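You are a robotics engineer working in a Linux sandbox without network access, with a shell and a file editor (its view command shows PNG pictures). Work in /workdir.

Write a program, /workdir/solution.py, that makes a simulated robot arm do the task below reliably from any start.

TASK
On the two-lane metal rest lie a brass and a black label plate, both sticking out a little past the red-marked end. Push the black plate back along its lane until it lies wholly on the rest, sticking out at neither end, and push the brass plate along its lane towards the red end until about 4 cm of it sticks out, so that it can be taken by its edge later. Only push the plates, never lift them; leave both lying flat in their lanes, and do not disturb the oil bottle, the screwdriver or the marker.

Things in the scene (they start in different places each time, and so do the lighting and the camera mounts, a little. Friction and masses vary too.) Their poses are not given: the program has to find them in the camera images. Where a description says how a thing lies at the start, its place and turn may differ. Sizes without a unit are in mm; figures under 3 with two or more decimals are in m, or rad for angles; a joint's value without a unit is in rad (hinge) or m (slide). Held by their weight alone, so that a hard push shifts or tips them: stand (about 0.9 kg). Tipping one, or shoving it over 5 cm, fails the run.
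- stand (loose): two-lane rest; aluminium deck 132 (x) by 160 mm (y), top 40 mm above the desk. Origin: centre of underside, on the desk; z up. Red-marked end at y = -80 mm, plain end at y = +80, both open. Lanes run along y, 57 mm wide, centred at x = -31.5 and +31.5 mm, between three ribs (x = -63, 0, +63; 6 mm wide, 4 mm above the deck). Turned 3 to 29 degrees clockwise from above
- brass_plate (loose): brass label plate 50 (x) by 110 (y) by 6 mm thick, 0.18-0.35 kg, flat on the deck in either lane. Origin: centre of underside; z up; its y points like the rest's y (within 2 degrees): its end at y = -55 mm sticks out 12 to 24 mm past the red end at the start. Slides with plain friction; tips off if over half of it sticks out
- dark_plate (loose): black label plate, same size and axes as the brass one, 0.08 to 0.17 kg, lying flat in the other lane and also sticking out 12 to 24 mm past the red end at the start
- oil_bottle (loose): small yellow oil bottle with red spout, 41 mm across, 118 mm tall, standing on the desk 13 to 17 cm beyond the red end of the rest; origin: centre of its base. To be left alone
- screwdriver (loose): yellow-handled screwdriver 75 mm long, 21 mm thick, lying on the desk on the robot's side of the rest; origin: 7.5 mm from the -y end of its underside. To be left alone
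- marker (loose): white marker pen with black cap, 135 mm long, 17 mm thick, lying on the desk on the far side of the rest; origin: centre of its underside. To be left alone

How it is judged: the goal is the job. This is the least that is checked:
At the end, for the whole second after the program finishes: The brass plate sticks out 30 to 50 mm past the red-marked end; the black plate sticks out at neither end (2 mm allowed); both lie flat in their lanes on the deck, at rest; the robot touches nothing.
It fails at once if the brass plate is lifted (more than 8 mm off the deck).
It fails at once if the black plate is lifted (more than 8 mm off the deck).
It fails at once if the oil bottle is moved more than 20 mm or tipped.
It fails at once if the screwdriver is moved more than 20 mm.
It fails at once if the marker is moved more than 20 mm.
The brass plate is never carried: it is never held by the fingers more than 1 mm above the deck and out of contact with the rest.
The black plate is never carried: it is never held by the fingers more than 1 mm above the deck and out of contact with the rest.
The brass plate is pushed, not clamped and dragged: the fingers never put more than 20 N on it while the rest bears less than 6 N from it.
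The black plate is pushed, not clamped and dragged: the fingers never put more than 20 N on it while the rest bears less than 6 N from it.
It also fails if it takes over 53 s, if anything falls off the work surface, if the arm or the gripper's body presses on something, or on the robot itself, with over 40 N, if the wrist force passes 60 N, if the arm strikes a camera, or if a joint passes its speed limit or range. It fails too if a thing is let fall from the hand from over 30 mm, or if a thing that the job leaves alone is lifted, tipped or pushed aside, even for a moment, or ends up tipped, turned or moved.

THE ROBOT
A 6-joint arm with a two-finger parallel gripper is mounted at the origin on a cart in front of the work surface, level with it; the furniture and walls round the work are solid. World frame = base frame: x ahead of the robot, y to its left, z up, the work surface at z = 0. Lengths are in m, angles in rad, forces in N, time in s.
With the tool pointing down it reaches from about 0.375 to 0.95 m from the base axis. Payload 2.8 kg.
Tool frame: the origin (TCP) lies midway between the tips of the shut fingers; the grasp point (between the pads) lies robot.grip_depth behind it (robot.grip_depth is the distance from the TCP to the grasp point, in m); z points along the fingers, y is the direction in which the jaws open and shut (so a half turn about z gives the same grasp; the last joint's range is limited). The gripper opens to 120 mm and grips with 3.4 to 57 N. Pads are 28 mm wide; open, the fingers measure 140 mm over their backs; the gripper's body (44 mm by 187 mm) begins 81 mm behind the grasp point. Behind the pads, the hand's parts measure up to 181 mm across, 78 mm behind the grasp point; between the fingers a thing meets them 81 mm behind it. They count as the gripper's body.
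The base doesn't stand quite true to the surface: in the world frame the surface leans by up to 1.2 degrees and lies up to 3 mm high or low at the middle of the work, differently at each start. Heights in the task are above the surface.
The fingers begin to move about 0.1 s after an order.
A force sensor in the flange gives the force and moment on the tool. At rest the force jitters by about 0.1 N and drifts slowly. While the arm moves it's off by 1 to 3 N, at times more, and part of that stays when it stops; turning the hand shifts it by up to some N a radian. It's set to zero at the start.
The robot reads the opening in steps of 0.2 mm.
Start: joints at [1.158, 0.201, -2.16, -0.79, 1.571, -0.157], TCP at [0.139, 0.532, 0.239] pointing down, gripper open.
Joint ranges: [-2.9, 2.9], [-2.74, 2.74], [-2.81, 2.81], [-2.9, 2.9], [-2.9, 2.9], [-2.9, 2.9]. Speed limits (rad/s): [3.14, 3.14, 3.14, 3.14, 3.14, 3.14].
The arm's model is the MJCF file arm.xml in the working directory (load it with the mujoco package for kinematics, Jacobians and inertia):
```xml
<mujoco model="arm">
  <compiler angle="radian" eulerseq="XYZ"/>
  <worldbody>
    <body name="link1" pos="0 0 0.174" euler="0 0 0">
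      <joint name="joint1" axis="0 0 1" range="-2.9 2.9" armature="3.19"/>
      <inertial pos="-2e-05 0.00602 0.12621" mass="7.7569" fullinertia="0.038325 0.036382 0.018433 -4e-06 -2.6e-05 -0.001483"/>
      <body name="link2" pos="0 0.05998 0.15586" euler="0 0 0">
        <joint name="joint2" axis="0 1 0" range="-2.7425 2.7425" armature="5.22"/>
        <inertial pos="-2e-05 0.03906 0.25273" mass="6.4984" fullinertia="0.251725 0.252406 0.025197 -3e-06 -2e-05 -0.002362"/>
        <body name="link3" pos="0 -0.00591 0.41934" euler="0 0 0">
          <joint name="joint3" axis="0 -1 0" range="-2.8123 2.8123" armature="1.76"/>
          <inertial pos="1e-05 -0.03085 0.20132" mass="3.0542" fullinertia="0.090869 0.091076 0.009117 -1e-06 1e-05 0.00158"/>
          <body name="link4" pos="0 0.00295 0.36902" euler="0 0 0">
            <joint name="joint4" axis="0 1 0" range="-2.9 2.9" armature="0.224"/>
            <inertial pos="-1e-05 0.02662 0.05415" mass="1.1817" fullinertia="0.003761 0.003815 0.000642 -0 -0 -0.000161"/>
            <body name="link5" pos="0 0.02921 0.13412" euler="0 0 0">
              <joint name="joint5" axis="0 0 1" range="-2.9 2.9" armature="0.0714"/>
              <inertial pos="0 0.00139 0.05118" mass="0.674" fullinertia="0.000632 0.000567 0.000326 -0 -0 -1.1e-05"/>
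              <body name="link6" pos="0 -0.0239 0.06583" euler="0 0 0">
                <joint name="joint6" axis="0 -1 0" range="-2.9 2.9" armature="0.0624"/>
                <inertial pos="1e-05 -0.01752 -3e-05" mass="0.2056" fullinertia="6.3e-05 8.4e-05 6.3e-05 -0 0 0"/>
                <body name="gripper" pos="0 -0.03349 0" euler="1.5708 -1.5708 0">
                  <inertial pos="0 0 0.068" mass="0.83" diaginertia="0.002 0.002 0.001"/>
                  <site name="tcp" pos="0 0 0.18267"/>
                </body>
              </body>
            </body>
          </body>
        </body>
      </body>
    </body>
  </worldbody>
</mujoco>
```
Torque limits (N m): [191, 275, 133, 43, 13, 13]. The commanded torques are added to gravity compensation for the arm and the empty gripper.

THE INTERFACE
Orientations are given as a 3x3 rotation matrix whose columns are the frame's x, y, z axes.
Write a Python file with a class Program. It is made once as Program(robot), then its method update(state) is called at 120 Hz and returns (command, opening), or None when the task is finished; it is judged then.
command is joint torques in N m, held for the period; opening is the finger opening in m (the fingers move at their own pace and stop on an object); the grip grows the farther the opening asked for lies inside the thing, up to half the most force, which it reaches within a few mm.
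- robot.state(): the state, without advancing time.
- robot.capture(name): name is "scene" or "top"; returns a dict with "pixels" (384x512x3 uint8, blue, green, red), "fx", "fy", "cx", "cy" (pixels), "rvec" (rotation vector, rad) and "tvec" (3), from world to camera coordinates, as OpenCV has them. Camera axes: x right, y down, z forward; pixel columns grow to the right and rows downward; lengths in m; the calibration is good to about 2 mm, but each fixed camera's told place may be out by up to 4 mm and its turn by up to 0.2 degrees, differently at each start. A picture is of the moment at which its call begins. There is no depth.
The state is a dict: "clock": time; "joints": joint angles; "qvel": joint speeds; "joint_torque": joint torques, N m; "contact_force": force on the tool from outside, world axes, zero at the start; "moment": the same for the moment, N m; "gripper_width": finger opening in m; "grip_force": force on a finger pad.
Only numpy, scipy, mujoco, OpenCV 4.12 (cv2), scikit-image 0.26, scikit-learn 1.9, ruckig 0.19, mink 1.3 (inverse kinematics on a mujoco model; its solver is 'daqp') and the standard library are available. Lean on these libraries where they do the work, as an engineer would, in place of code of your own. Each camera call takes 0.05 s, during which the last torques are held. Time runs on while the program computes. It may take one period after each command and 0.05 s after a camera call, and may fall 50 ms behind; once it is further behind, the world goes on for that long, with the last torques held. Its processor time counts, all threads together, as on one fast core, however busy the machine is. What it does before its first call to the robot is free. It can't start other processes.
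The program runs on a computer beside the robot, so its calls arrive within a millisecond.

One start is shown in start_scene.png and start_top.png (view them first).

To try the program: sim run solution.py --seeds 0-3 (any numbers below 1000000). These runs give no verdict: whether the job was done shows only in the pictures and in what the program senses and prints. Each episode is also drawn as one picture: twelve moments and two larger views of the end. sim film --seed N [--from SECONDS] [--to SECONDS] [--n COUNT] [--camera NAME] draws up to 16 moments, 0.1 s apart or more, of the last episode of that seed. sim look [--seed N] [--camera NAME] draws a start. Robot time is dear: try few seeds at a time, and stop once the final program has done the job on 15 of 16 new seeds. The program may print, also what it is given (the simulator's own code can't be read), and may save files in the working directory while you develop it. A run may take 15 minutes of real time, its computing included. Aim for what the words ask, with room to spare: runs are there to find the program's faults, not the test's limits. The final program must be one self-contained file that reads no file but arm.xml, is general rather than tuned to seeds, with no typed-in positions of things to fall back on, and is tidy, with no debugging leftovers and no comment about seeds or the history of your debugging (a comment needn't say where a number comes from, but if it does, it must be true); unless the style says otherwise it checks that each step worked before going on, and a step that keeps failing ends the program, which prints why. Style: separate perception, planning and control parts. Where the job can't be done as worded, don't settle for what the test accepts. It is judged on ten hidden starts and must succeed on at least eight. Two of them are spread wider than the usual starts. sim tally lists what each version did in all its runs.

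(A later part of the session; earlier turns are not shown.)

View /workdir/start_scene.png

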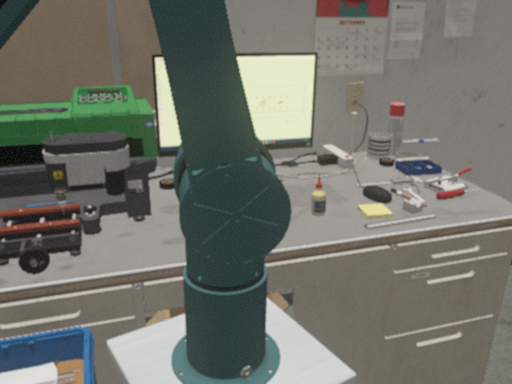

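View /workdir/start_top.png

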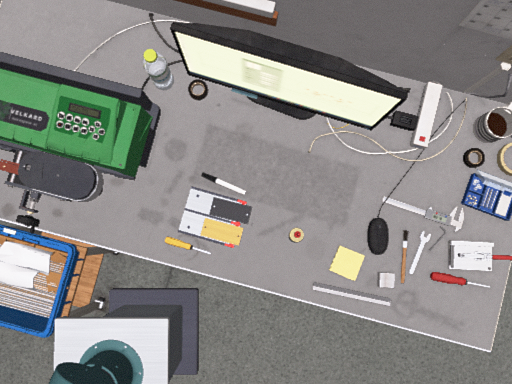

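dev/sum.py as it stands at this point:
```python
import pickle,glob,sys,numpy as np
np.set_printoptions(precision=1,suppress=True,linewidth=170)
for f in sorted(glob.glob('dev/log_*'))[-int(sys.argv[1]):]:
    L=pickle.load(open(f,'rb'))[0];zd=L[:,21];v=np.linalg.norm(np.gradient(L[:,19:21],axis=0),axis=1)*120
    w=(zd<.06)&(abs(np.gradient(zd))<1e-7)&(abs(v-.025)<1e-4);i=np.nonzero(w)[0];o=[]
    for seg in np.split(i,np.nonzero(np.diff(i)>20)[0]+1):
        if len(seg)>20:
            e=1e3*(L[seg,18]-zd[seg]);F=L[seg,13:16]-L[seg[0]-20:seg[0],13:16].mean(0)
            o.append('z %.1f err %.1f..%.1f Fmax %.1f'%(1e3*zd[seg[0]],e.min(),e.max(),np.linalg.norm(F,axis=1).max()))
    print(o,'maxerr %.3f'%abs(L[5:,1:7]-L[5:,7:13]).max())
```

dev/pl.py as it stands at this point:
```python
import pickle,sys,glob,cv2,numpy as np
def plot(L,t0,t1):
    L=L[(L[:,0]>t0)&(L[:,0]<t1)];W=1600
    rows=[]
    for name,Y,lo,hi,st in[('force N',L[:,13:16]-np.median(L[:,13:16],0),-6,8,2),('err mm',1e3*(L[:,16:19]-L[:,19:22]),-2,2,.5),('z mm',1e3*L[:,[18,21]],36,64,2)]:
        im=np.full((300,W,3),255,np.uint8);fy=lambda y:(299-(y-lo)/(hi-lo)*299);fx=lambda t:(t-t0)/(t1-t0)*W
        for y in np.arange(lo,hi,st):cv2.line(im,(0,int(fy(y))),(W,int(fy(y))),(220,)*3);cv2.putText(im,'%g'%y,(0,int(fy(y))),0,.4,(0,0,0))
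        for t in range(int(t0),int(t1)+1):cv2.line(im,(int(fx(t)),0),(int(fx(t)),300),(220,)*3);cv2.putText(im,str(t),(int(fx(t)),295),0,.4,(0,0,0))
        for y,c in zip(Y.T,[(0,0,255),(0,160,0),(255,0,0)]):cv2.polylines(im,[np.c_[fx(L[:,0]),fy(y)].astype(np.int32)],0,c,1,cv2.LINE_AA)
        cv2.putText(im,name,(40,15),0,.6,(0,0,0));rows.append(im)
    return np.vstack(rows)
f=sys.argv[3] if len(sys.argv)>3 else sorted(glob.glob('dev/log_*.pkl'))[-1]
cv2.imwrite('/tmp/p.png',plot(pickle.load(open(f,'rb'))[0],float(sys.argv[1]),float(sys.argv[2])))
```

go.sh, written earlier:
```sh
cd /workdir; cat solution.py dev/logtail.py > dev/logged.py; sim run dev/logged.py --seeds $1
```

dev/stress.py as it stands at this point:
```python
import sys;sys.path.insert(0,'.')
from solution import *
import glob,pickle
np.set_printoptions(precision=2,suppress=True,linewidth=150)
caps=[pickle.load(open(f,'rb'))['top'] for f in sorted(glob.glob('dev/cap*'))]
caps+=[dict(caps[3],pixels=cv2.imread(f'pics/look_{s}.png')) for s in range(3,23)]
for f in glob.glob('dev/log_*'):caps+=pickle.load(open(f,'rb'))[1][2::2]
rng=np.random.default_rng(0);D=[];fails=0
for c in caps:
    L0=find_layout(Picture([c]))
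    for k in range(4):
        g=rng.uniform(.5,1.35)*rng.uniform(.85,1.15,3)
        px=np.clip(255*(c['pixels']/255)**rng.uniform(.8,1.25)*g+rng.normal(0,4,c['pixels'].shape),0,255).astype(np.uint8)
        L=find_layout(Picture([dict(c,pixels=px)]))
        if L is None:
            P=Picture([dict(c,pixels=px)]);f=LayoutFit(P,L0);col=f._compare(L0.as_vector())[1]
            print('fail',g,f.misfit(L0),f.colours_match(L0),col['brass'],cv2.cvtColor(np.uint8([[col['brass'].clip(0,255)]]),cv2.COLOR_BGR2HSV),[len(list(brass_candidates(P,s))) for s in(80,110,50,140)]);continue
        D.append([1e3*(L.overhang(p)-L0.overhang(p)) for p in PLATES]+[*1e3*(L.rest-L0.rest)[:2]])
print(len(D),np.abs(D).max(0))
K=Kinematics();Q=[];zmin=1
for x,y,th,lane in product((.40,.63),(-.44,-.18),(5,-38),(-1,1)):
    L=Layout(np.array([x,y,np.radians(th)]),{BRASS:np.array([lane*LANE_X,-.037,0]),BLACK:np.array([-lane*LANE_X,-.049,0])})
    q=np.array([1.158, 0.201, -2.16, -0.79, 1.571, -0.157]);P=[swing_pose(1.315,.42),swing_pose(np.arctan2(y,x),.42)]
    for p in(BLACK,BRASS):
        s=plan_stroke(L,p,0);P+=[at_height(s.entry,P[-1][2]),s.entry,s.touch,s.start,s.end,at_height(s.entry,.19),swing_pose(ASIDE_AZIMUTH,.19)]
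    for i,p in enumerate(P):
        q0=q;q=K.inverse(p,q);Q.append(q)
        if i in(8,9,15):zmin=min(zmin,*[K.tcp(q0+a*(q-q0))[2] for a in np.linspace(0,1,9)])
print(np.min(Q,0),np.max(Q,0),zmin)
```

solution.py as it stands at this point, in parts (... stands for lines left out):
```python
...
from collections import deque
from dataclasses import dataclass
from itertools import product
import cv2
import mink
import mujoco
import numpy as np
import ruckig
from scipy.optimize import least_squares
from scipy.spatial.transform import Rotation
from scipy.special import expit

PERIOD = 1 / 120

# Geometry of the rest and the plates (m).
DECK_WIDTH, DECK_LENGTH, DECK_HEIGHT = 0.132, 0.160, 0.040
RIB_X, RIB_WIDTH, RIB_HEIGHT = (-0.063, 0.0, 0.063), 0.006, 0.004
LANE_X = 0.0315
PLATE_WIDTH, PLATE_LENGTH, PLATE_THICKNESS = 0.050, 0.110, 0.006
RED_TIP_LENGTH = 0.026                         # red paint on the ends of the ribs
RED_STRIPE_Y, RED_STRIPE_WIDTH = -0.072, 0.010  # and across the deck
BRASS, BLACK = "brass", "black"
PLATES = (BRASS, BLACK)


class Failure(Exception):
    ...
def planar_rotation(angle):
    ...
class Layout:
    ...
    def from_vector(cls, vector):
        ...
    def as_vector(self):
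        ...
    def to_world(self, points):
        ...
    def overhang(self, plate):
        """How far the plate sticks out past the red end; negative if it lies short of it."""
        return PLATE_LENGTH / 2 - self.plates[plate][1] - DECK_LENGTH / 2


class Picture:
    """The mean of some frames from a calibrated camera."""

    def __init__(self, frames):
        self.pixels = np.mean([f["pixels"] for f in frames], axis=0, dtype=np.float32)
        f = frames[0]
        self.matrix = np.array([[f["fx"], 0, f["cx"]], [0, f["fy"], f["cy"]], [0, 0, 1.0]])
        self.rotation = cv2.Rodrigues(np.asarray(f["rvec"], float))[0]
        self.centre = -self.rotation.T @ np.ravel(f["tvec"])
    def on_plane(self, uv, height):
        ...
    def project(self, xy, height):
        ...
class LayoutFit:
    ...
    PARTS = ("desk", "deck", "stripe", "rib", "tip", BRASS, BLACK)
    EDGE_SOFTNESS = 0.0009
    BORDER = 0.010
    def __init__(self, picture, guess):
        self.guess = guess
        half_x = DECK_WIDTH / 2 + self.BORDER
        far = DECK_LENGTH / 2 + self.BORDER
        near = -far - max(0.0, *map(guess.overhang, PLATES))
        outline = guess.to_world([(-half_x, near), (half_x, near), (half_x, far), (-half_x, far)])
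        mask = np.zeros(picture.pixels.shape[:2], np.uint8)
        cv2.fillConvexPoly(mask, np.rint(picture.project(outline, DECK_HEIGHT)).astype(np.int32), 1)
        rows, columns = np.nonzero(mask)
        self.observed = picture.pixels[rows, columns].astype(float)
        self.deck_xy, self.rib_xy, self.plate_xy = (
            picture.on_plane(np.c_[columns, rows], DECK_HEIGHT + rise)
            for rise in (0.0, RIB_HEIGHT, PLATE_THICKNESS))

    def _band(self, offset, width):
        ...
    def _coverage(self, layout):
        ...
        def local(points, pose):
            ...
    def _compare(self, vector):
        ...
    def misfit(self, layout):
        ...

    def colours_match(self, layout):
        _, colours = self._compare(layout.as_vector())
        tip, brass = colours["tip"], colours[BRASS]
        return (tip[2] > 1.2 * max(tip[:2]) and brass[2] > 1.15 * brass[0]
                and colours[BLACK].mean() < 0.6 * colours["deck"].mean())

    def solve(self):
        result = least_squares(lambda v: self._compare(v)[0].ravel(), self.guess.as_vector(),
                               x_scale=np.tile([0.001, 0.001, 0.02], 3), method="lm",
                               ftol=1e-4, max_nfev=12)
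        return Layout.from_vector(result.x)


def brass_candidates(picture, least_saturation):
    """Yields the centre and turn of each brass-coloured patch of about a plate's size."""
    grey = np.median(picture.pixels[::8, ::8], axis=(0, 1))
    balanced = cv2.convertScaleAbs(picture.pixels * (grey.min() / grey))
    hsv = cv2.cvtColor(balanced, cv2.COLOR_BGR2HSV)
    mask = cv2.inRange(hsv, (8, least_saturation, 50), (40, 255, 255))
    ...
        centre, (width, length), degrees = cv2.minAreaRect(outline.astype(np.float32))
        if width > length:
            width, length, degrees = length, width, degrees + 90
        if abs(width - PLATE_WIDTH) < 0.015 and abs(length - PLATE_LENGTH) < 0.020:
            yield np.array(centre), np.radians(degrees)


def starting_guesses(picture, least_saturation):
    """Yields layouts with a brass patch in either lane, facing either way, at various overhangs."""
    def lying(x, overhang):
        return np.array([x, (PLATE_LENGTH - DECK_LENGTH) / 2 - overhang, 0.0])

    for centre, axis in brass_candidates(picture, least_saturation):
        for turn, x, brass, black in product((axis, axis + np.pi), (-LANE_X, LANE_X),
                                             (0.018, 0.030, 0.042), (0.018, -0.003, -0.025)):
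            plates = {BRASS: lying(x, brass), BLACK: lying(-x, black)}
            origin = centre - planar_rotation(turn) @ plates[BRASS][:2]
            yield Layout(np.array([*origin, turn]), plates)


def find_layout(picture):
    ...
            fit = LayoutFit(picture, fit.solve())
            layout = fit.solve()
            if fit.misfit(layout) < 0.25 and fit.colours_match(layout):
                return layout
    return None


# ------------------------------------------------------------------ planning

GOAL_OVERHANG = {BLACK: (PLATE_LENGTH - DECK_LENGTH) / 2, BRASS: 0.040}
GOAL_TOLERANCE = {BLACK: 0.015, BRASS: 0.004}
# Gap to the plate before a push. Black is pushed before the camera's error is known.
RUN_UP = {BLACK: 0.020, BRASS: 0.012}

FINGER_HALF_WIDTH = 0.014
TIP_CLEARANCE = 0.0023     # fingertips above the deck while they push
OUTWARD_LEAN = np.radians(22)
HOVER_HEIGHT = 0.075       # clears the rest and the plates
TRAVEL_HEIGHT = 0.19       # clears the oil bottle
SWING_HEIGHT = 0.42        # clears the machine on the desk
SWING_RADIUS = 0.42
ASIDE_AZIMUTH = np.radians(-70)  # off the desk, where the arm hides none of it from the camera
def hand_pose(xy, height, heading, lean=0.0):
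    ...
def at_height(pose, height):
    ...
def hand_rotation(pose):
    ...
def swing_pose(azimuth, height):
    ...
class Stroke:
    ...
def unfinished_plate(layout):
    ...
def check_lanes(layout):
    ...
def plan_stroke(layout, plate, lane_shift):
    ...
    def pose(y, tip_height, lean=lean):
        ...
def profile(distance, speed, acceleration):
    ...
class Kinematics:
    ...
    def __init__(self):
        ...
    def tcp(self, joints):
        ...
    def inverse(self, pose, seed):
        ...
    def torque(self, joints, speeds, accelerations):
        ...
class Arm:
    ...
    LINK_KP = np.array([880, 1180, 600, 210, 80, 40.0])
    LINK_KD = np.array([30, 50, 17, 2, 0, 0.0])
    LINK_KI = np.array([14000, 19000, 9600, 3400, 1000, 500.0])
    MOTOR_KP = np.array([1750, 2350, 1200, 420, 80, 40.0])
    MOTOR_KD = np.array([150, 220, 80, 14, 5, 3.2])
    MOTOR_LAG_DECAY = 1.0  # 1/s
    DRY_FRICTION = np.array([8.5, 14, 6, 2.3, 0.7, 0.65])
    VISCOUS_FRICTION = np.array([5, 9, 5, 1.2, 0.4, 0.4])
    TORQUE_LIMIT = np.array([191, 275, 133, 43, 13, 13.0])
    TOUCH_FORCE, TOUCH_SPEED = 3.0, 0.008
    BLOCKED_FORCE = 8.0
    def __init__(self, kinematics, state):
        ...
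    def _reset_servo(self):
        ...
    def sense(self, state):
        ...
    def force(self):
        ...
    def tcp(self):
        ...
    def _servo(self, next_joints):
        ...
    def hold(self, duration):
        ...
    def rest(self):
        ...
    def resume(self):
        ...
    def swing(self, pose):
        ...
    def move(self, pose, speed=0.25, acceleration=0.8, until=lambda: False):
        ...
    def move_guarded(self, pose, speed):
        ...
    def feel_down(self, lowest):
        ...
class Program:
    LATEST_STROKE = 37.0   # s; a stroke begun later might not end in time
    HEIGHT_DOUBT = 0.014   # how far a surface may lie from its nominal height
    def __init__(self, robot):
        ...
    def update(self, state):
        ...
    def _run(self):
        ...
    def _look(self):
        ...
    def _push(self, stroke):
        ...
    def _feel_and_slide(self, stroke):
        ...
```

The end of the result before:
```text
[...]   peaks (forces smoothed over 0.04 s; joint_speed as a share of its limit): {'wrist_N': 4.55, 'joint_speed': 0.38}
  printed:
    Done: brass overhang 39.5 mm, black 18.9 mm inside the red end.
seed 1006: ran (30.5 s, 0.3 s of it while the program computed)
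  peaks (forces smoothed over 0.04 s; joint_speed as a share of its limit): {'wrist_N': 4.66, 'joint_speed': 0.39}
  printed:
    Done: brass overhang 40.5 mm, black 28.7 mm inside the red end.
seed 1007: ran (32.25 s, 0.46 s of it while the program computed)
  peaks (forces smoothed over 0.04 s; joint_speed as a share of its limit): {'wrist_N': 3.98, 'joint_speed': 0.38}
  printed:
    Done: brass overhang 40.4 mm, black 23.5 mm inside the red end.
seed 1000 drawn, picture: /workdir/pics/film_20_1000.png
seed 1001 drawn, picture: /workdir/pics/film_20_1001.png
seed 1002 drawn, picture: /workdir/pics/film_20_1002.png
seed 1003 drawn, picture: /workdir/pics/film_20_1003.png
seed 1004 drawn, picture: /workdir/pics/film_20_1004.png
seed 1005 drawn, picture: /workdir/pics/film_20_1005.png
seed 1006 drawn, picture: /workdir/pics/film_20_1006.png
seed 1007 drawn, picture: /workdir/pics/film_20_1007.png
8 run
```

```bash
cd /workdir; sh dev/go.sh 1004; python dev/sum.py 1; python dev/pl.py 7 40
```

View /workdir/pics/film_20_1004.png

View /tmp/p.png

```text
seed 1004: ran (41.49 s, 0.47 s of it while the program computed)
  peaks (forces smoothed over 0.04 s; joint_speed as a share of its limit): {'wrist_N': 5.83, 'joint_speed': 0.45}
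  printed:
    look 0.0-0.4 [409.8, -229.1, 341.0, -31.1, -38.9, 0.4, 31.0, -39.2, -1.1] over [13.9, 14.2] creep 0.0002
    look 17.6-18.3 [411.9, -223.0, 341.2, -31.2, -45.4, 0.3, 30.2, -11.1, -0.1] over [20.4, -13.9] creep 0.0000
    look 28.9-29.3 [409.8, -229.1, 341.0, -31.9, -52.3, -0.2, 30.2, -4.6, 0.1] over [27.3, -20.4] creep 0.0000
    look 39.6-40.2 [409.8, -229.1, 341.1, -32.6, -71.4, -0.2, 30.2, -4.6, 0.1] over [46.4, -20.4] creep 0.0001
    Stopped: the brass plate is not in place after 3 pushes.
    /workdir/dev/log_1799225573050.pkl
seed 1004 drawn, picture: /workdir/pics/film_21_1004.png
1 run
['z 41.8 err -0.9..0.5 Fmax 1.9', 'z 47.5 err -0.1..0.4 Fmax 2.6', 'z 47.2 err 0.0..0.4 Fmax 1.6'] maxerr 0.007
```

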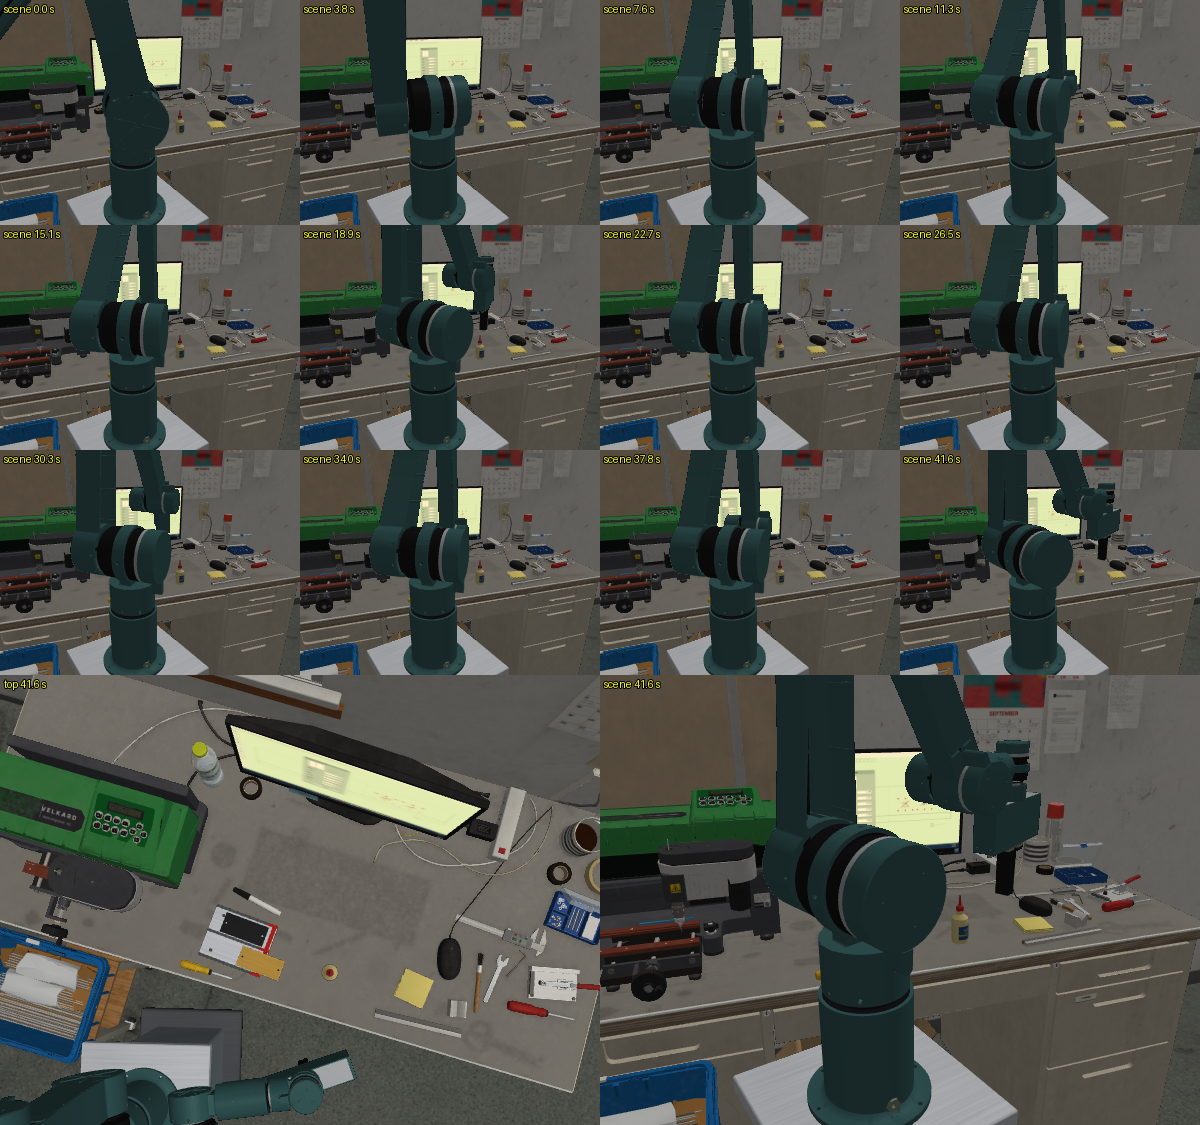

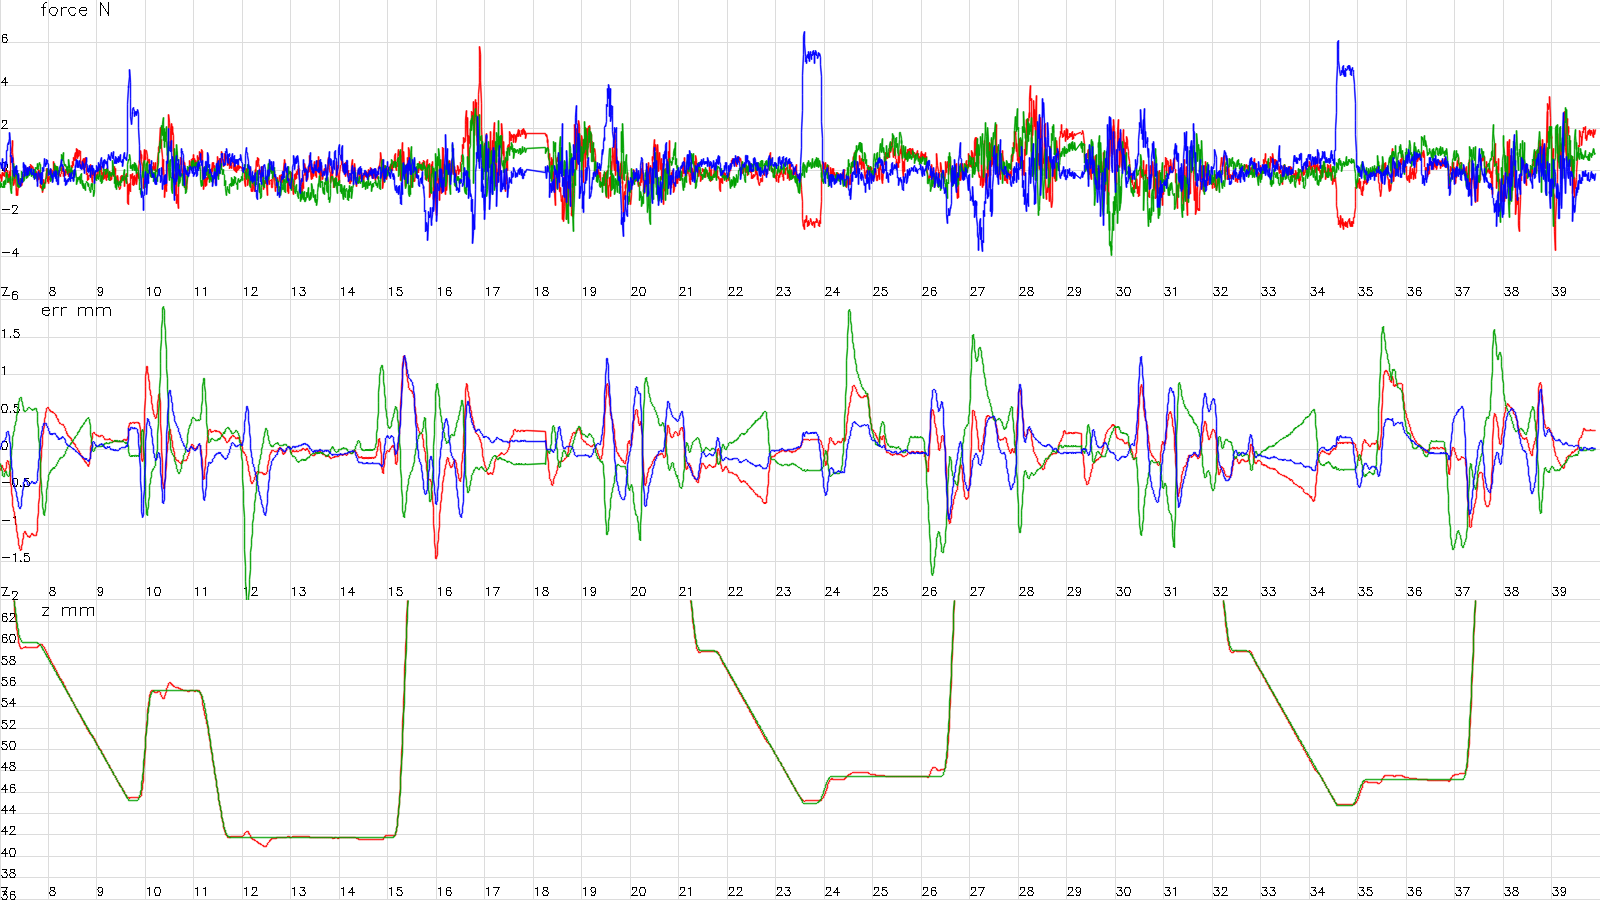

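```bash
cd /workdir; cat > /tmp/b.py <<'E'
import sys;sys.path.insert(0,'.')
from solution import *
import glob,pickle
np.set_printoptions(precision=1,suppress=True,linewidth=150)
pics=pickle.load(open('dev/log_1799225573050.pkl','rb'))[1];P=Picture(pics[2:4]);S=np.tile([1e3,1e3,57.3],3)
fs=sorted((LayoutFit(P,g) for g in starting_guesses(P,80)),key=lambda f:f.misfit(f.guess))
for f in fs[:5]:
    L=f.solve();f2=LayoutFit(P,L);L2=f2.solve()
    print(f.guess.as_vector()*S,round(f.misfit(f.guess),3),'\n  ',L2.as_vector()*S,round(f2.misfit(L2),3),{k:v.round() for k,v in f2._compare(L2.as_vector())[1].items() if k in('stripe','deck')})
E
python /tmp/b.py
```

```text
[ 414.  -213.7  341.9  -31.5  -55.     0.    31.5  -22.     0. ] 0.223 
   [ 411.9 -223.   341.2  -31.2  -45.4    0.3   30.2  -11.1   -0.1] 0.147 {'deck': array([235., 227., 228.]), 'stripe': array([189., 182., 231.])}
[ 410.3 -225.1  341.9  -31.5  -43.     0.    31.5    0.     0. ] 0.31 
   [ 409.8 -229.1  341.   -31.1  -38.8    0.4   30.2   -4.6    0.1] 0.049 {'deck': array([251., 241., 238.]), 'stripe': array([ 66.,  65., 208.])}
[ 410.3 -225.1  341.9  -31.5  -43.     0.    31.5  -22.     0. ] 0.357 
   [ 409.8 -229.1  341.   -31.1  -38.8    0.4   30.2   -4.6    0.1] 0.049 {'deck': array([251., 241., 238.]), 'stripe': array([ 66.,  65., 208.])}
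[ 417.8 -202.3  341.9  -31.5  -67.     0.    31.5  -43.     0. ] 0.434 
   [ 412.6 -221.   341.2  -31.3  -47.5    0.2   30.1  -13.2   -0.1] 0.155 {'deck': array([231., 223., 225.]), 'stripe': array([232., 222., 241.])}
[ 417.8 -202.3  341.9  -31.5  -67.     0.    31.5  -22.     0. ] 0.441 
   [ 412.6 -220.9  341.2  -31.3  -47.7    0.2   30.1  -13.4   -0.1] 0.155 {'deck': array([231., 223., 225.]), 'stripe': array([235., 225., 242.])}
```

```bash
cd /workdir; python - <<'E'
s=open('solution.py').read()
def rep(a,b):
    global s
    assert s.count(a)==1,a
    s=s.replace(a,b)
rep('''DECK_LENGTH / 2


class Picture''','''DECK_LENGTH / 2

    def with_black_slid(self, distance):
        return Layout(self.rest, {**self.plates, BLACK: self.plates[BLACK] + (0, distance, 0)})

    def with_rest_slid(self, distance):
        """Moves the rest along its lanes, leaving the plates where they are in the world."""
        return Layout(np.array([*self.to_world((0, distance)), self.rest[2]]),
                      {plate: pose - (0, distance, 0) for plate, pose in self.plates.items()})


class Picture''')
rep('''    def solve(self):
        result = least_squares(lambda v: self._compare(v)[0].ravel(), self.guess.as_vector(),
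''','''    def solve(self):
        # Scanning along the lanes first keeps the local search off the wrong edges.
        layout = self.guess
        for slide in (Layout.with_black_slid, Layout.with_rest_slid):
            layout = min((slide(layout, d) for d in np.linspace(-0.027, 0.027, 19)),
                         key=self.misfit)
        result = least_squares(lambda v: self._compare(v)[0].ravel(), layout.as_vector(),
''')
rep("RED_TIP_LENGTH = 0.026                         #","RED_TIP_LENGTH = 0.026                          #")
rep("RIB_X, RIB_WIDTH, RIB_HEIGHT = (-0.063, 0.0, 0.063), 0.006, 0.004","OUTER_RIB_X, RIB_WIDTH, RIB_HEIGHT = 0.063, 0.006, 0.004")
rep("RIB_X[-1]","OUTER_RIB_X")
open('solution.py','w').write(s)
E
cat > /tmp/c.py <<'E'
import sys;sys.path.insert(0,'.')
from solution import *
import glob,pickle,time
from multiprocessing import Pool
caps=[[pickle.load(open(f,'rb'))['top']] for f in sorted(glob.glob('dev/cap*'))]
caps+=[[dict(caps[3][0],pixels=cv2.imread(f'pics/look_{s}.png'))] for s in range(3,23)]
for f in sorted(glob.glob('dev/log_*')):
    p=pickle.load(open(f,'rb'))[1];caps+=[p[i:i+2] for i in range(0,len(p),2)]
def go(c):
    P=Picture(c);t=time.process_time();L=find_layout(P);t=time.process_time()-t;bad=[];n=0
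    fs=sorted((LayoutFit(P,g) for g in starting_guesses(P,80)),key=lambda f:f.misfit(f.guess))
    for i,f in enumerate(fs):
        g=f.guess
        if g.plates[BRASS][0]*L.plates[BRASS][0]<0 or np.cos(g.rest[2]-L.rest[2])<0 or np.linalg.norm(g.rest[:2]-L.rest[:2])>.05:
            if i<3:bad.append(('wronglane',i))
            continue
        n+=1;M=LayoutFit(P,f.solve()).solve()
        if max(abs(M.overhang(p)-L.overhang(p)) for p in PLATES)>.0005:bad.append(i)
    return n,bad,round(float(LayoutFit(P,L).misfit(L)),3),round(t,2)
R=Pool(4).map(go,caps);print(len(R),sum(r[0] for r in R),[r for r in R if r[1]],max(r[2] for r in R),max(r[3] for r in R))
E
export OMP_NUM_THREADS=1 OPENBLAS_NUM_THREADS=1; python /tmp/c.py; python dev/stress.py
```

```text
54 486 [(9, [('wronglane', 1)], 0.043, 0.62), (9, [('wronglane', 1)], 0.04, 0.62), (9, [('wronglane', 1)], 0.039, 0.91), (9, [('wronglane', 1), ('wronglane', 2)], 0.053, 0.73), (9, [('wronglane', 2)], 0.047, 0.75), (9, [('wronglane', 1), ('wronglane', 2)], 0.042, 0.85), (9, [('wronglane', 1)], 0.043, 0.62), (9, [('wronglane', 1)], 0.047, 0.56), (9, [('wronglane', 1), ('wronglane', 2)], 0.061, 0.63), (9, [('wronglane', 1)], 0.058, 0.86), (9, [('wronglane', 1), ('wronglane', 2), 27], 0.043, 0.72), (9, [('wronglane', 2)], 0.07, 0.58), (9, [('wronglane', 1), ('wronglane', 2)], 0.044, 0.86), (9, [('wronglane', 1)], 0.035, 0.51), (9, [('wronglane', 1), ('wronglane', 2)], 0.038, 0.59), (9, [('wronglane', 1), ('wronglane', 2)], 0.044, 0.88), (9, [('wronglane', 1)], 0.039, 0.83), (9, [('wronglane', 1)], 0.043, 0.86), (9, [('wronglane', 1)], 0.039, 1.05), (9, [('wronglane', 1), ('wronglane', 2)], 0.046, 1.07), (9, [('wronglane', 1)], 0.038, 0.89), (9, [('wronglane', 1)], 0.042, 0.48)] 0.098 1.19
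180 [0.84 0.66 0.17 0.32]
[-1.43 -0.44 -2.68 -1.84  1.57  0.37] [ 1.11  1.15 -0.84  0.03  1.95  1.78] 0.18999961075281557
```

```bash
cd /workdir; python - <<'E'
s=open('solution.py').read()
a=s.index("def starting_guesses");b=s.index("# ------------------------------------------------------------------ planning")
s=s[:a]+'''def rough_fit(picture, brass_centre, turn, lane_x):
    """The best of a few layouts that have the brass plate at the given place and in that lane."""
    def lying(x, overhang):
        return np.array([x, (PLATE_LENGTH - DECK_LENGTH) / 2 - overhang, 0.0])

    fits = []
    for brass, black in product((0.018, 0.030, 0.042), (0.018, -0.003, -0.025)):
        plates = {BRASS: lying(lane_x, brass), BLACK: lying(-lane_x, black)}
        origin = brass_centre - planar_rotation(turn) @ plates[BRASS][:2]
        fits.append(LayoutFit(picture, Layout(np.array([*origin, turn]), plates)))
    return min(fits, key=lambda fit: fit.misfit(fit.guess))


def find_layout(picture):
    """Tries each brass patch in either lane, facing either way; None if nothing fits well."""
    for least_saturation in (80, 110, 50, 140):
        fits = [rough_fit(picture, centre, turn, lane_x)
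                for centre, axis in brass_candidates(picture, least_saturation)
                for turn, lane_x in product((axis, axis + np.pi), (-LANE_X, LANE_X))]
        for rough in sorted(fits, key=lambda fit: fit.misfit(fit.guess))[:2]:
            fine = LayoutFit(picture, rough.solve())
            layout = fine.solve()
            if fine.misfit(layout) < 0.2 and fine.colours_match(layout):
                return layout
    return None


'''+s[b:]
open('solution.py','w').write(s)
c=open('/tmp/c.py').read()
c=c[:c.index('def go')]+'''
def go(c):
    P=Picture(c);L=find_layout(P);out=[]
    for ce,ax in brass_candidates(P,80):
        for t,x in product((ax,ax+np.pi),(-LANE_X,LANE_X)):
            f=LayoutFit(P,rough_fit(P,ce,t,x).solve());M=f.solve()
            if np.linalg.norm(M.rest[:2]-L.rest[:2])>.002 or np.cos(M.rest[2]-L.rest[2])<0: out.append((f.misfit(M),f.colours_match(M)))
    return out,LayoutFit(P,L).misfit(L)
R=Pool(4).map(go,caps);W=[o for r in R for o in r[0]]
print(len(W),'wrong accepted',sum(m<.2 and k for m,k in W),'min wrong misfit',min(W),'colour-passing',sorted(m for m,k in W if k)[:3],'max right',max(r[1] for r in R))
'''
open('/tmp/d.py','w').write(c)
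E
export OMP_NUM_THREADS=1 OPENBLAS_NUM_THREADS=1; python /tmp/d.py; python dev/stress.py; sim run solution.py --seeds 1004
```

```text
186 wrong accepted 0 min wrong misfit (np.float64(0.07124244842056114), np.False_) colour-passing [np.float64(0.2813887891583497), np.float64(0.28483717871139314), np.float64(0.29756039526801176)] max right 0.09777693687600994
180 [0.84 0.66 0.17 0.32]
[-1.43 -0.44 -2.68 -1.84  1.57  0.37] [ 1.11  1.15 -0.84  0.03  1.95  1.78] 0.18999961075281557
seed 1004: ran (30.92 s, 0.33 s of it while the program computed)
  peaks (forces smoothed over 0.04 s; joint_speed as a share of its limit): {'wrist_N': 6.44, 'joint_speed': 0.45}
  printed:
    Done: brass overhang 40.0 mm, black 20.4 mm inside the red end.
seed 1004 drawn, picture: /workdir/pics/film_22_1004.png
1 run
```

```bash
cd /workdir; sim run solution.py --seeds 2000-2007 | grep -v -e printed: -e drawn
```

```text
seed 2000: ran (31.31 s, 0.58 s of it while the program computed)
  peaks (forces smoothed over 0.04 s; joint_speed as a share of its limit): {'wrist_N': 6.11, 'joint_speed': 0.42}
    Done: brass overhang 39.9 mm, black 27.9 mm inside the red end.
seed 2001: ran (32.91 s, 0.62 s of it while the program computed)
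  peaks (forces smoothed over 0.04 s; joint_speed as a share of its limit): {'wrist_N': 5.29, 'joint_speed': 0.47}
    Done: brass overhang 40.0 mm, black 29.0 mm inside the red end.
seed 2002: ran (31.36 s, 0.65 s of it while the program computed)
  peaks (forces smoothed over 0.04 s; joint_speed as a share of its limit): {'wrist_N': 5.38, 'joint_speed': 0.38}
    Done: brass overhang 40.1 mm, black 28.6 mm inside the red end.
seed 2003: ran (32.26 s, 0.71 s of it while the program computed)
  peaks (forces smoothed over 0.04 s; joint_speed as a share of its limit): {'wrist_N': 5.33, 'joint_speed': 0.38}
    Done: brass overhang 40.3 mm, black 26.3 mm inside the red end.
seed 2004: ran (31.23 s, 0.75 s of it while the program computed)
  peaks (forces smoothed over 0.04 s; joint_speed as a share of its limit): {'wrist_N': 5.57, 'joint_speed': 0.45}
    Done: brass overhang 40.5 mm, black 27.8 mm inside the red end.
seed 2005: ran (31.44 s, 0.72 s of it while the program computed)
  peaks (forces smoothed over 0.04 s; joint_speed as a share of its limit): {'wrist_N': 6.25, 'joint_speed': 0.38}
    Done: brass overhang 40.6 mm, black 28.9 mm inside the red end.
seed 2006: ran (32.32 s, 0.53 s of it while the program computed)
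  peaks (forces smoothed over 0.04 s; joint_speed as a share of its limit): {'wrist_N': 4.49, 'joint_speed': 0.41}
    Done: brass overhang 39.8 mm, black 24.8 mm inside the red end.
seed 2007: ran (31.31 s, 0.71 s of it while the program computed)
  peaks (forces smoothed over 0.04 s; joint_speed as a share of its limit): {'wrist_N': 5.28, 'joint_speed': 0.42}
    Done: brass overhang 40.2 mm, black 26.3 mm inside the red end.
8 run
```

```bash
cd /workdir; sim run solution.py --seeds 2008-2015 | grep -v -e printed: -e drawn; sim tally solution.py
python - <<'E'
import cv2,glob,numpy as np
T=[]
for s in range(2000,2016):
    f=sorted(glob.glob(f'/workdir/pics/film_*_{s}.png'))[-1];a=cv2.imread(f)
    T.append(cv2.resize(a[675+120:675+340,160:420],None,fx=1.7,fy=1.7,interpolation=cv2.INTER_CUBIC))
cv2.imwrite('/tmp/m.png',np.vstack([np.hstack(T[i*4:i*4+4]) for i in range(4)]))
E
```

View /tmp/m.png

```text
seed 2008: ran (30.91 s, 0.53 s of it while the program computed)
  peaks (forces smoothed over 0.04 s; joint_speed as a share of its limit): {'wrist_N': 4.89, 'joint_speed': 0.56}
    Done: brass overhang 40.6 mm, black 23.3 mm inside the red end.
seed 2009: ran (31.65 s, 0.62 s of it while the program computed)
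  peaks (forces smoothed over 0.04 s; joint_speed as a share of its limit): {'wrist_N': 5.12, 'joint_speed': 0.38}
    Done: brass overhang 40.5 mm, black 28.2 mm inside the red end.
seed 2010: ran (32.42 s, 0.5 s of it while the program computed)
  peaks (forces smoothed over 0.04 s; joint_speed as a share of its limit): {'wrist_N': 3.81, 'joint_speed': 0.38}
    Done: brass overhang 40.3 mm, black 26.7 mm inside the red end.
seed 2011: ran (31.67 s, 0.82 s of it while the program computed)
  peaks (forces smoothed over 0.04 s; joint_speed as a share of its limit): {'wrist_N': 4.56, 'joint_speed': 0.38}
    Done: brass overhang 40.4 mm, black 25.6 mm inside the red end.
seed 2012: ran (32.05 s, 0.52 s of it while the program computed)
  peaks (forces smoothed over 0.04 s; joint_speed as a share of its limit): {'wrist_N': 3.88, 'joint_speed': 0.38}
    Done: brass overhang 40.3 mm, black 22.2 mm inside the red end.
seed 2013: ran (31.41 s, 0.78 s of it while the program computed)
  peaks (forces smoothed over 0.04 s; joint_speed as a share of its limit): {'wrist_N': 4.95, 'joint_speed': 0.38}
    Done: brass overhang 41.0 mm, black 22.9 mm inside the red end.
seed 2014: ran (31.26 s, 0.59 s of it while the program computed)
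  peaks (forces smoothed over 0.04 s; joint_speed as a share of its limit): {'wrist_N': 6.55, 'joint_speed': 0.38}
    Done: brass overhang 40.4 mm, black 21.5 mm inside the red end.
seed 2015: ran (32.67 s, 0.61 s of it while the program computed)
  peaks (forces smoothed over 0.04 s; joint_speed as a share of its limit): {'wrist_N': 5.67, 'joint_speed': 0.38}
    Done: brass overhang 40.1 mm, black 24.3 mm inside the red end.
8 run
version 1, dev/probe.py: 4 runs, on seeds 0-3; peak wrist force 1 N, highest fall 0 mm, largest shift of a thing to be left alone 0 mm
version 2, dev/logged.py: 1 runs, on seeds 0; peak wrist force 6 N, highest fall 0 mm, largest shift of a thing to be left alone 0 mm
version 3, dev/logged.py: 1 runs, on seeds 7; peak wrist force 5 N, highest fall 0 mm, largest shift of a thing to be left alone 0 mm
version 4, dev/logged.py: 4 runs, on seeds 1-4; peak wrist force 5 N, highest fall 0 mm, largest shift of a thing to be left alone 0 mm
version 5, dev/inject.py: 1 runs, on seeds 5; peak wrist force 6 N, highest fall 0 mm, largest shift of a thing to be left alone 0 mm
version 6, dev/inject.py: 1 runs, on seeds 6; peak wrist force 5 N, highest fall 0 mm, largest shift of a thing to be left alone 0 mm
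version 7, solution.py: 8 runs, on seeds 1000-1007; peak wrist force 5 N, highest fall 0 mm, largest shift of a thing to be left alone 0 mm
version 8, dev/logged.py: 1 runs, on seeds 1004; peak wrist force 6 N, highest fall 0 mm, largest shift of a thing to be left alone 0 mm
version 9, solution.py as it stands: 17 runs, on seeds 1004,2000-2015; peak wrist force 6 N, highest fall 0 mm, largest shift of a thing to be left alone 0 mm
```

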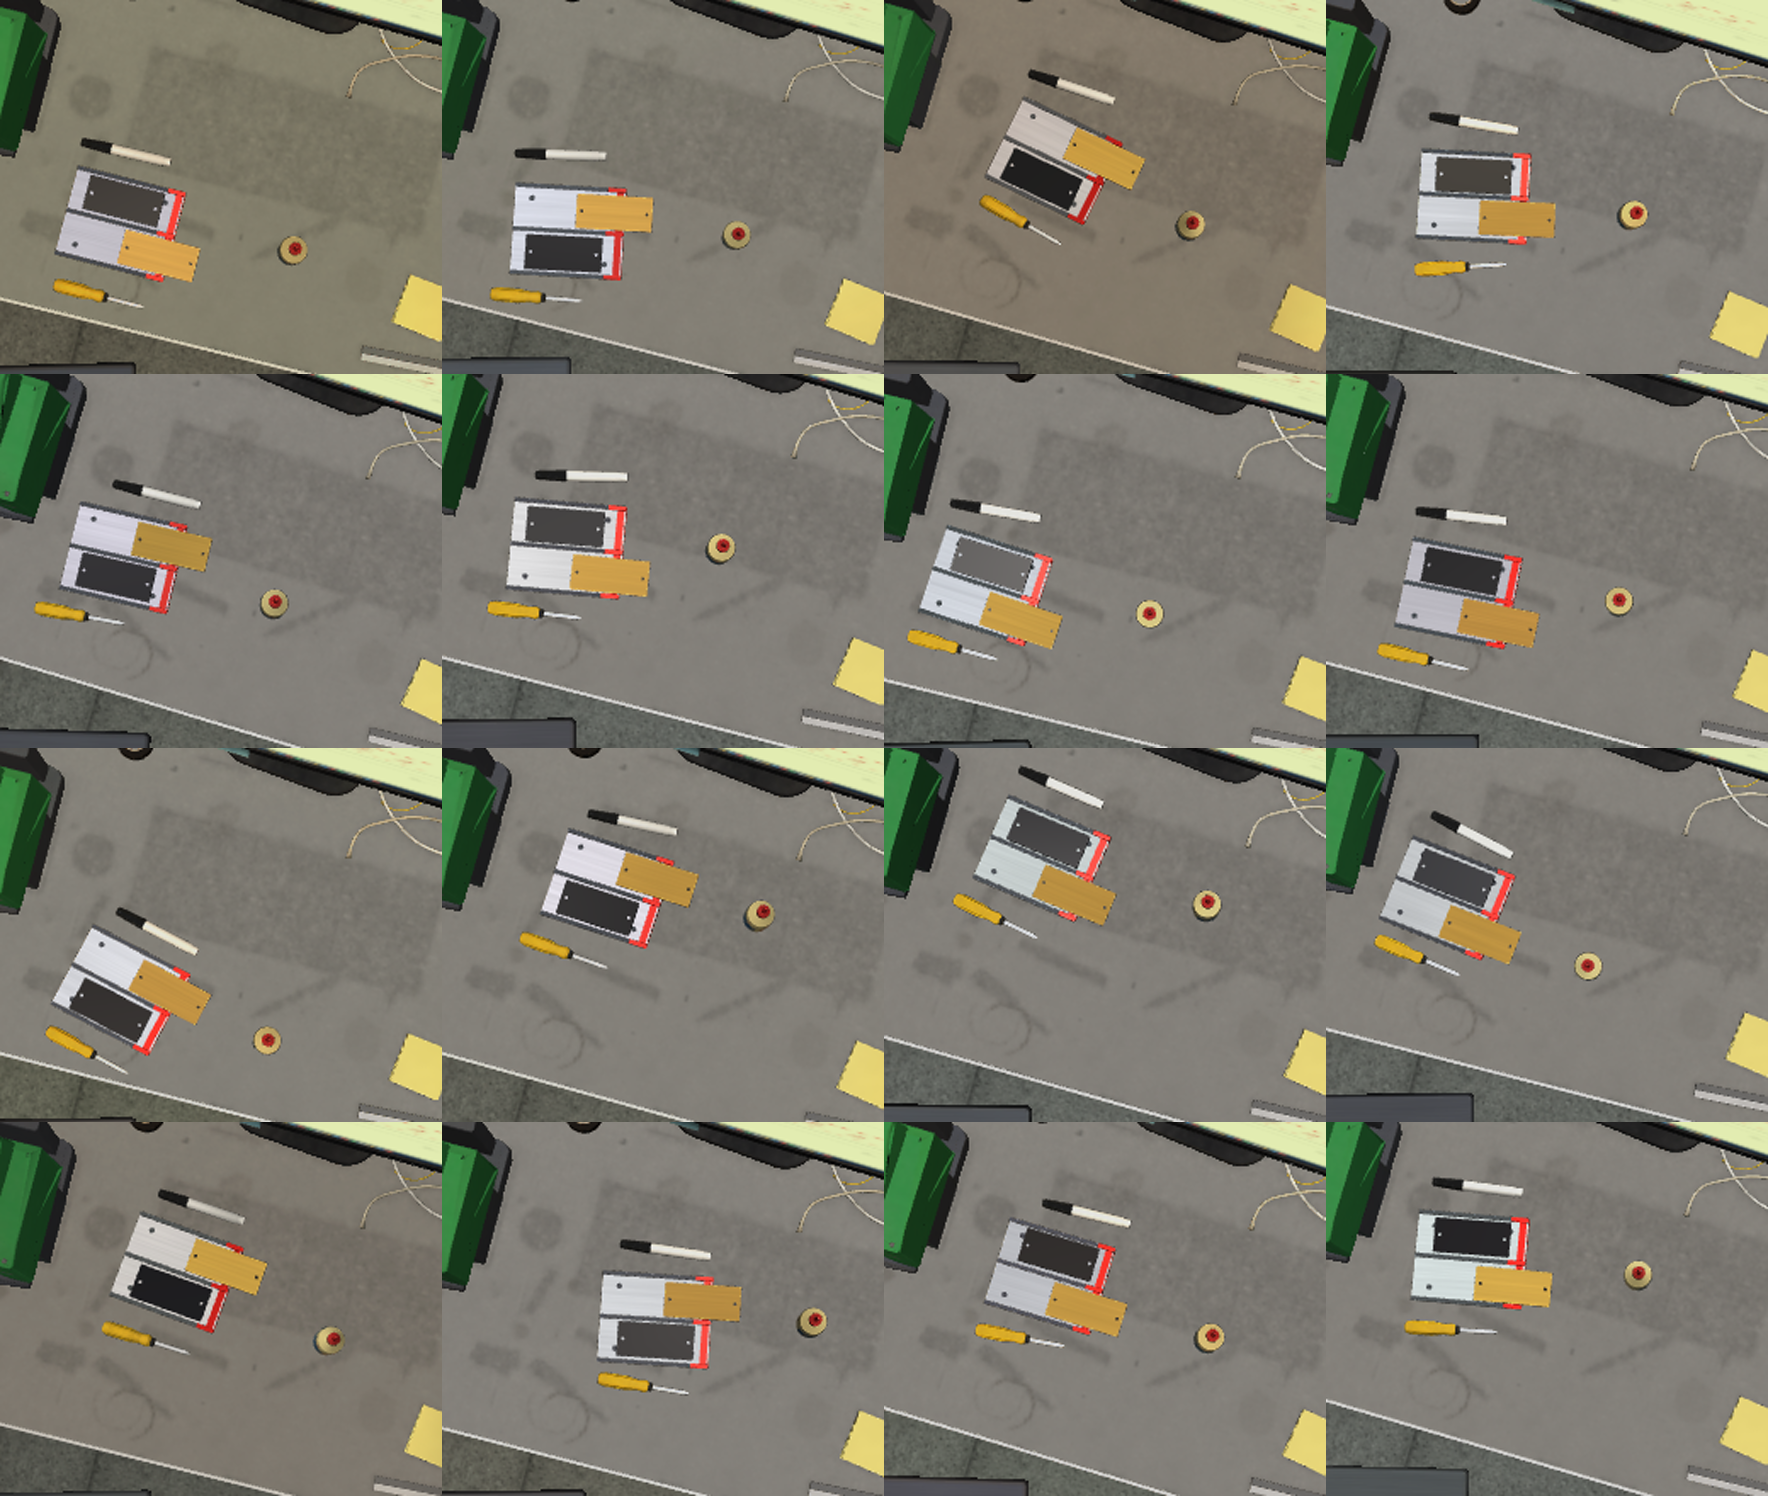

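```bash
cd /workdir; f=$(sim look --seed 2006 --camera top | cut -d' ' -f2); python - $f <<'E'
import sys;sys.path.insert(0,'.')
from solution import *
import glob,pickle
c=pickle.load(open(sorted(glob.glob('dev/cap*'))[3],'rb'))['top']
for f in [sys.argv[1]]+[f'pics/look_{s}.png' for s in range(3,23)]:
    P=Picture([dict(c,pixels=cv2.imread(f))]);L=find_layout(P);F=LayoutFit(P,L);k=F._compare(L.as_vector())[1]
    print('%.2f %.2f %.2f %.3f'%(k[BLACK].mean()/k['deck'].mean(),k['tip'][2]/max(k['tip'][:2]),k[BRASS][2]/k[BRASS][0],F.misfit(L)),end=' | ')
E
```

```text
0.55 2.18 1.94 0.074 | 0.28 2.90 2.13 0.053 | 0.39 2.82 2.00 0.052 | 0.38 2.77 1.90 0.039 | 0.35 2.64 2.06 0.098 | 0.31 3.05 2.00 0.052 | 0.36 3.16 2.05 0.047 | 0.31 2.96 1.85 0.042 | 0.17 4.00 2.12 0.043 | 0.32 2.84 2.03 0.047 | 0.38 2.76 1.96 0.061 | 0.27 3.57 2.01 0.058 | 0.47 2.56 1.98 0.078 | 0.30 3.29 1.98 0.043 | 0.33 3.00 1.92 0.070 | 0.24 3.57 1.98 0.044 | 0.32 2.94 1.90 0.043 | 0.19 3.92 2.20 0.035 | 0.38 3.12 2.00 0.038 | 0.32 3.02 2.01 0.044 | 0.19 4.07 2.19 0.040 |
```

```bash
cd /workdir; sed -i 's/< 0.6 \* colours\["deck"\]/< 0.8 * colours["deck"]/' solution.py; grep -n '0.8 \* colours' solution.py; OMP_NUM_THREADS=1 OPENBLAS_NUM_THREADS=1 python /tmp/d.py; sim run solution.py --seeds 3000-3001 | grep -v printed:; sim tally solution.py | tail -1
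```

```text
159:                and colours[BLACK].mean() < 0.8 * colours["deck"].mean())
186 wrong accepted 0 min wrong misfit (np.float64(0.07124244842056114), np.False_) colour-passing [np.float64(0.2813887891583497), np.float64(0.28483717871139314), np.float64(0.29756039526801176)] max right 0.09777693687600994
seed 3000: ran (31.59 s, 0.57 s of it while the program computed)
  peaks (forces smoothed over 0.04 s; joint_speed as a share of its limit): {'wrist_N': 5.96, 'joint_speed': 0.44}
    Done: brass overhang 40.3 mm, black 27.2 mm inside the red end.
seed 3001: ran (30.55 s, 0.53 s of it while the program computed)
  peaks (forces smoothed over 0.04 s; joint_speed as a share of its limit): {'wrist_N': 6.69, 'joint_speed': 0.39}
    Done: brass overhang 41.3 mm, black 23.3 mm inside the red end.
seed 3000 drawn, picture: /workdir/pics/film_40_3000.png
seed 3001 drawn, picture: /workdir/pics/film_40_3001.png
2 run
version 10, solution.py as it stands: 2 runs, on seeds 3000-3001; peak wrist force 7 N, highest fall 0 mm, largest shift of a thing to be left alone 0 mm
```

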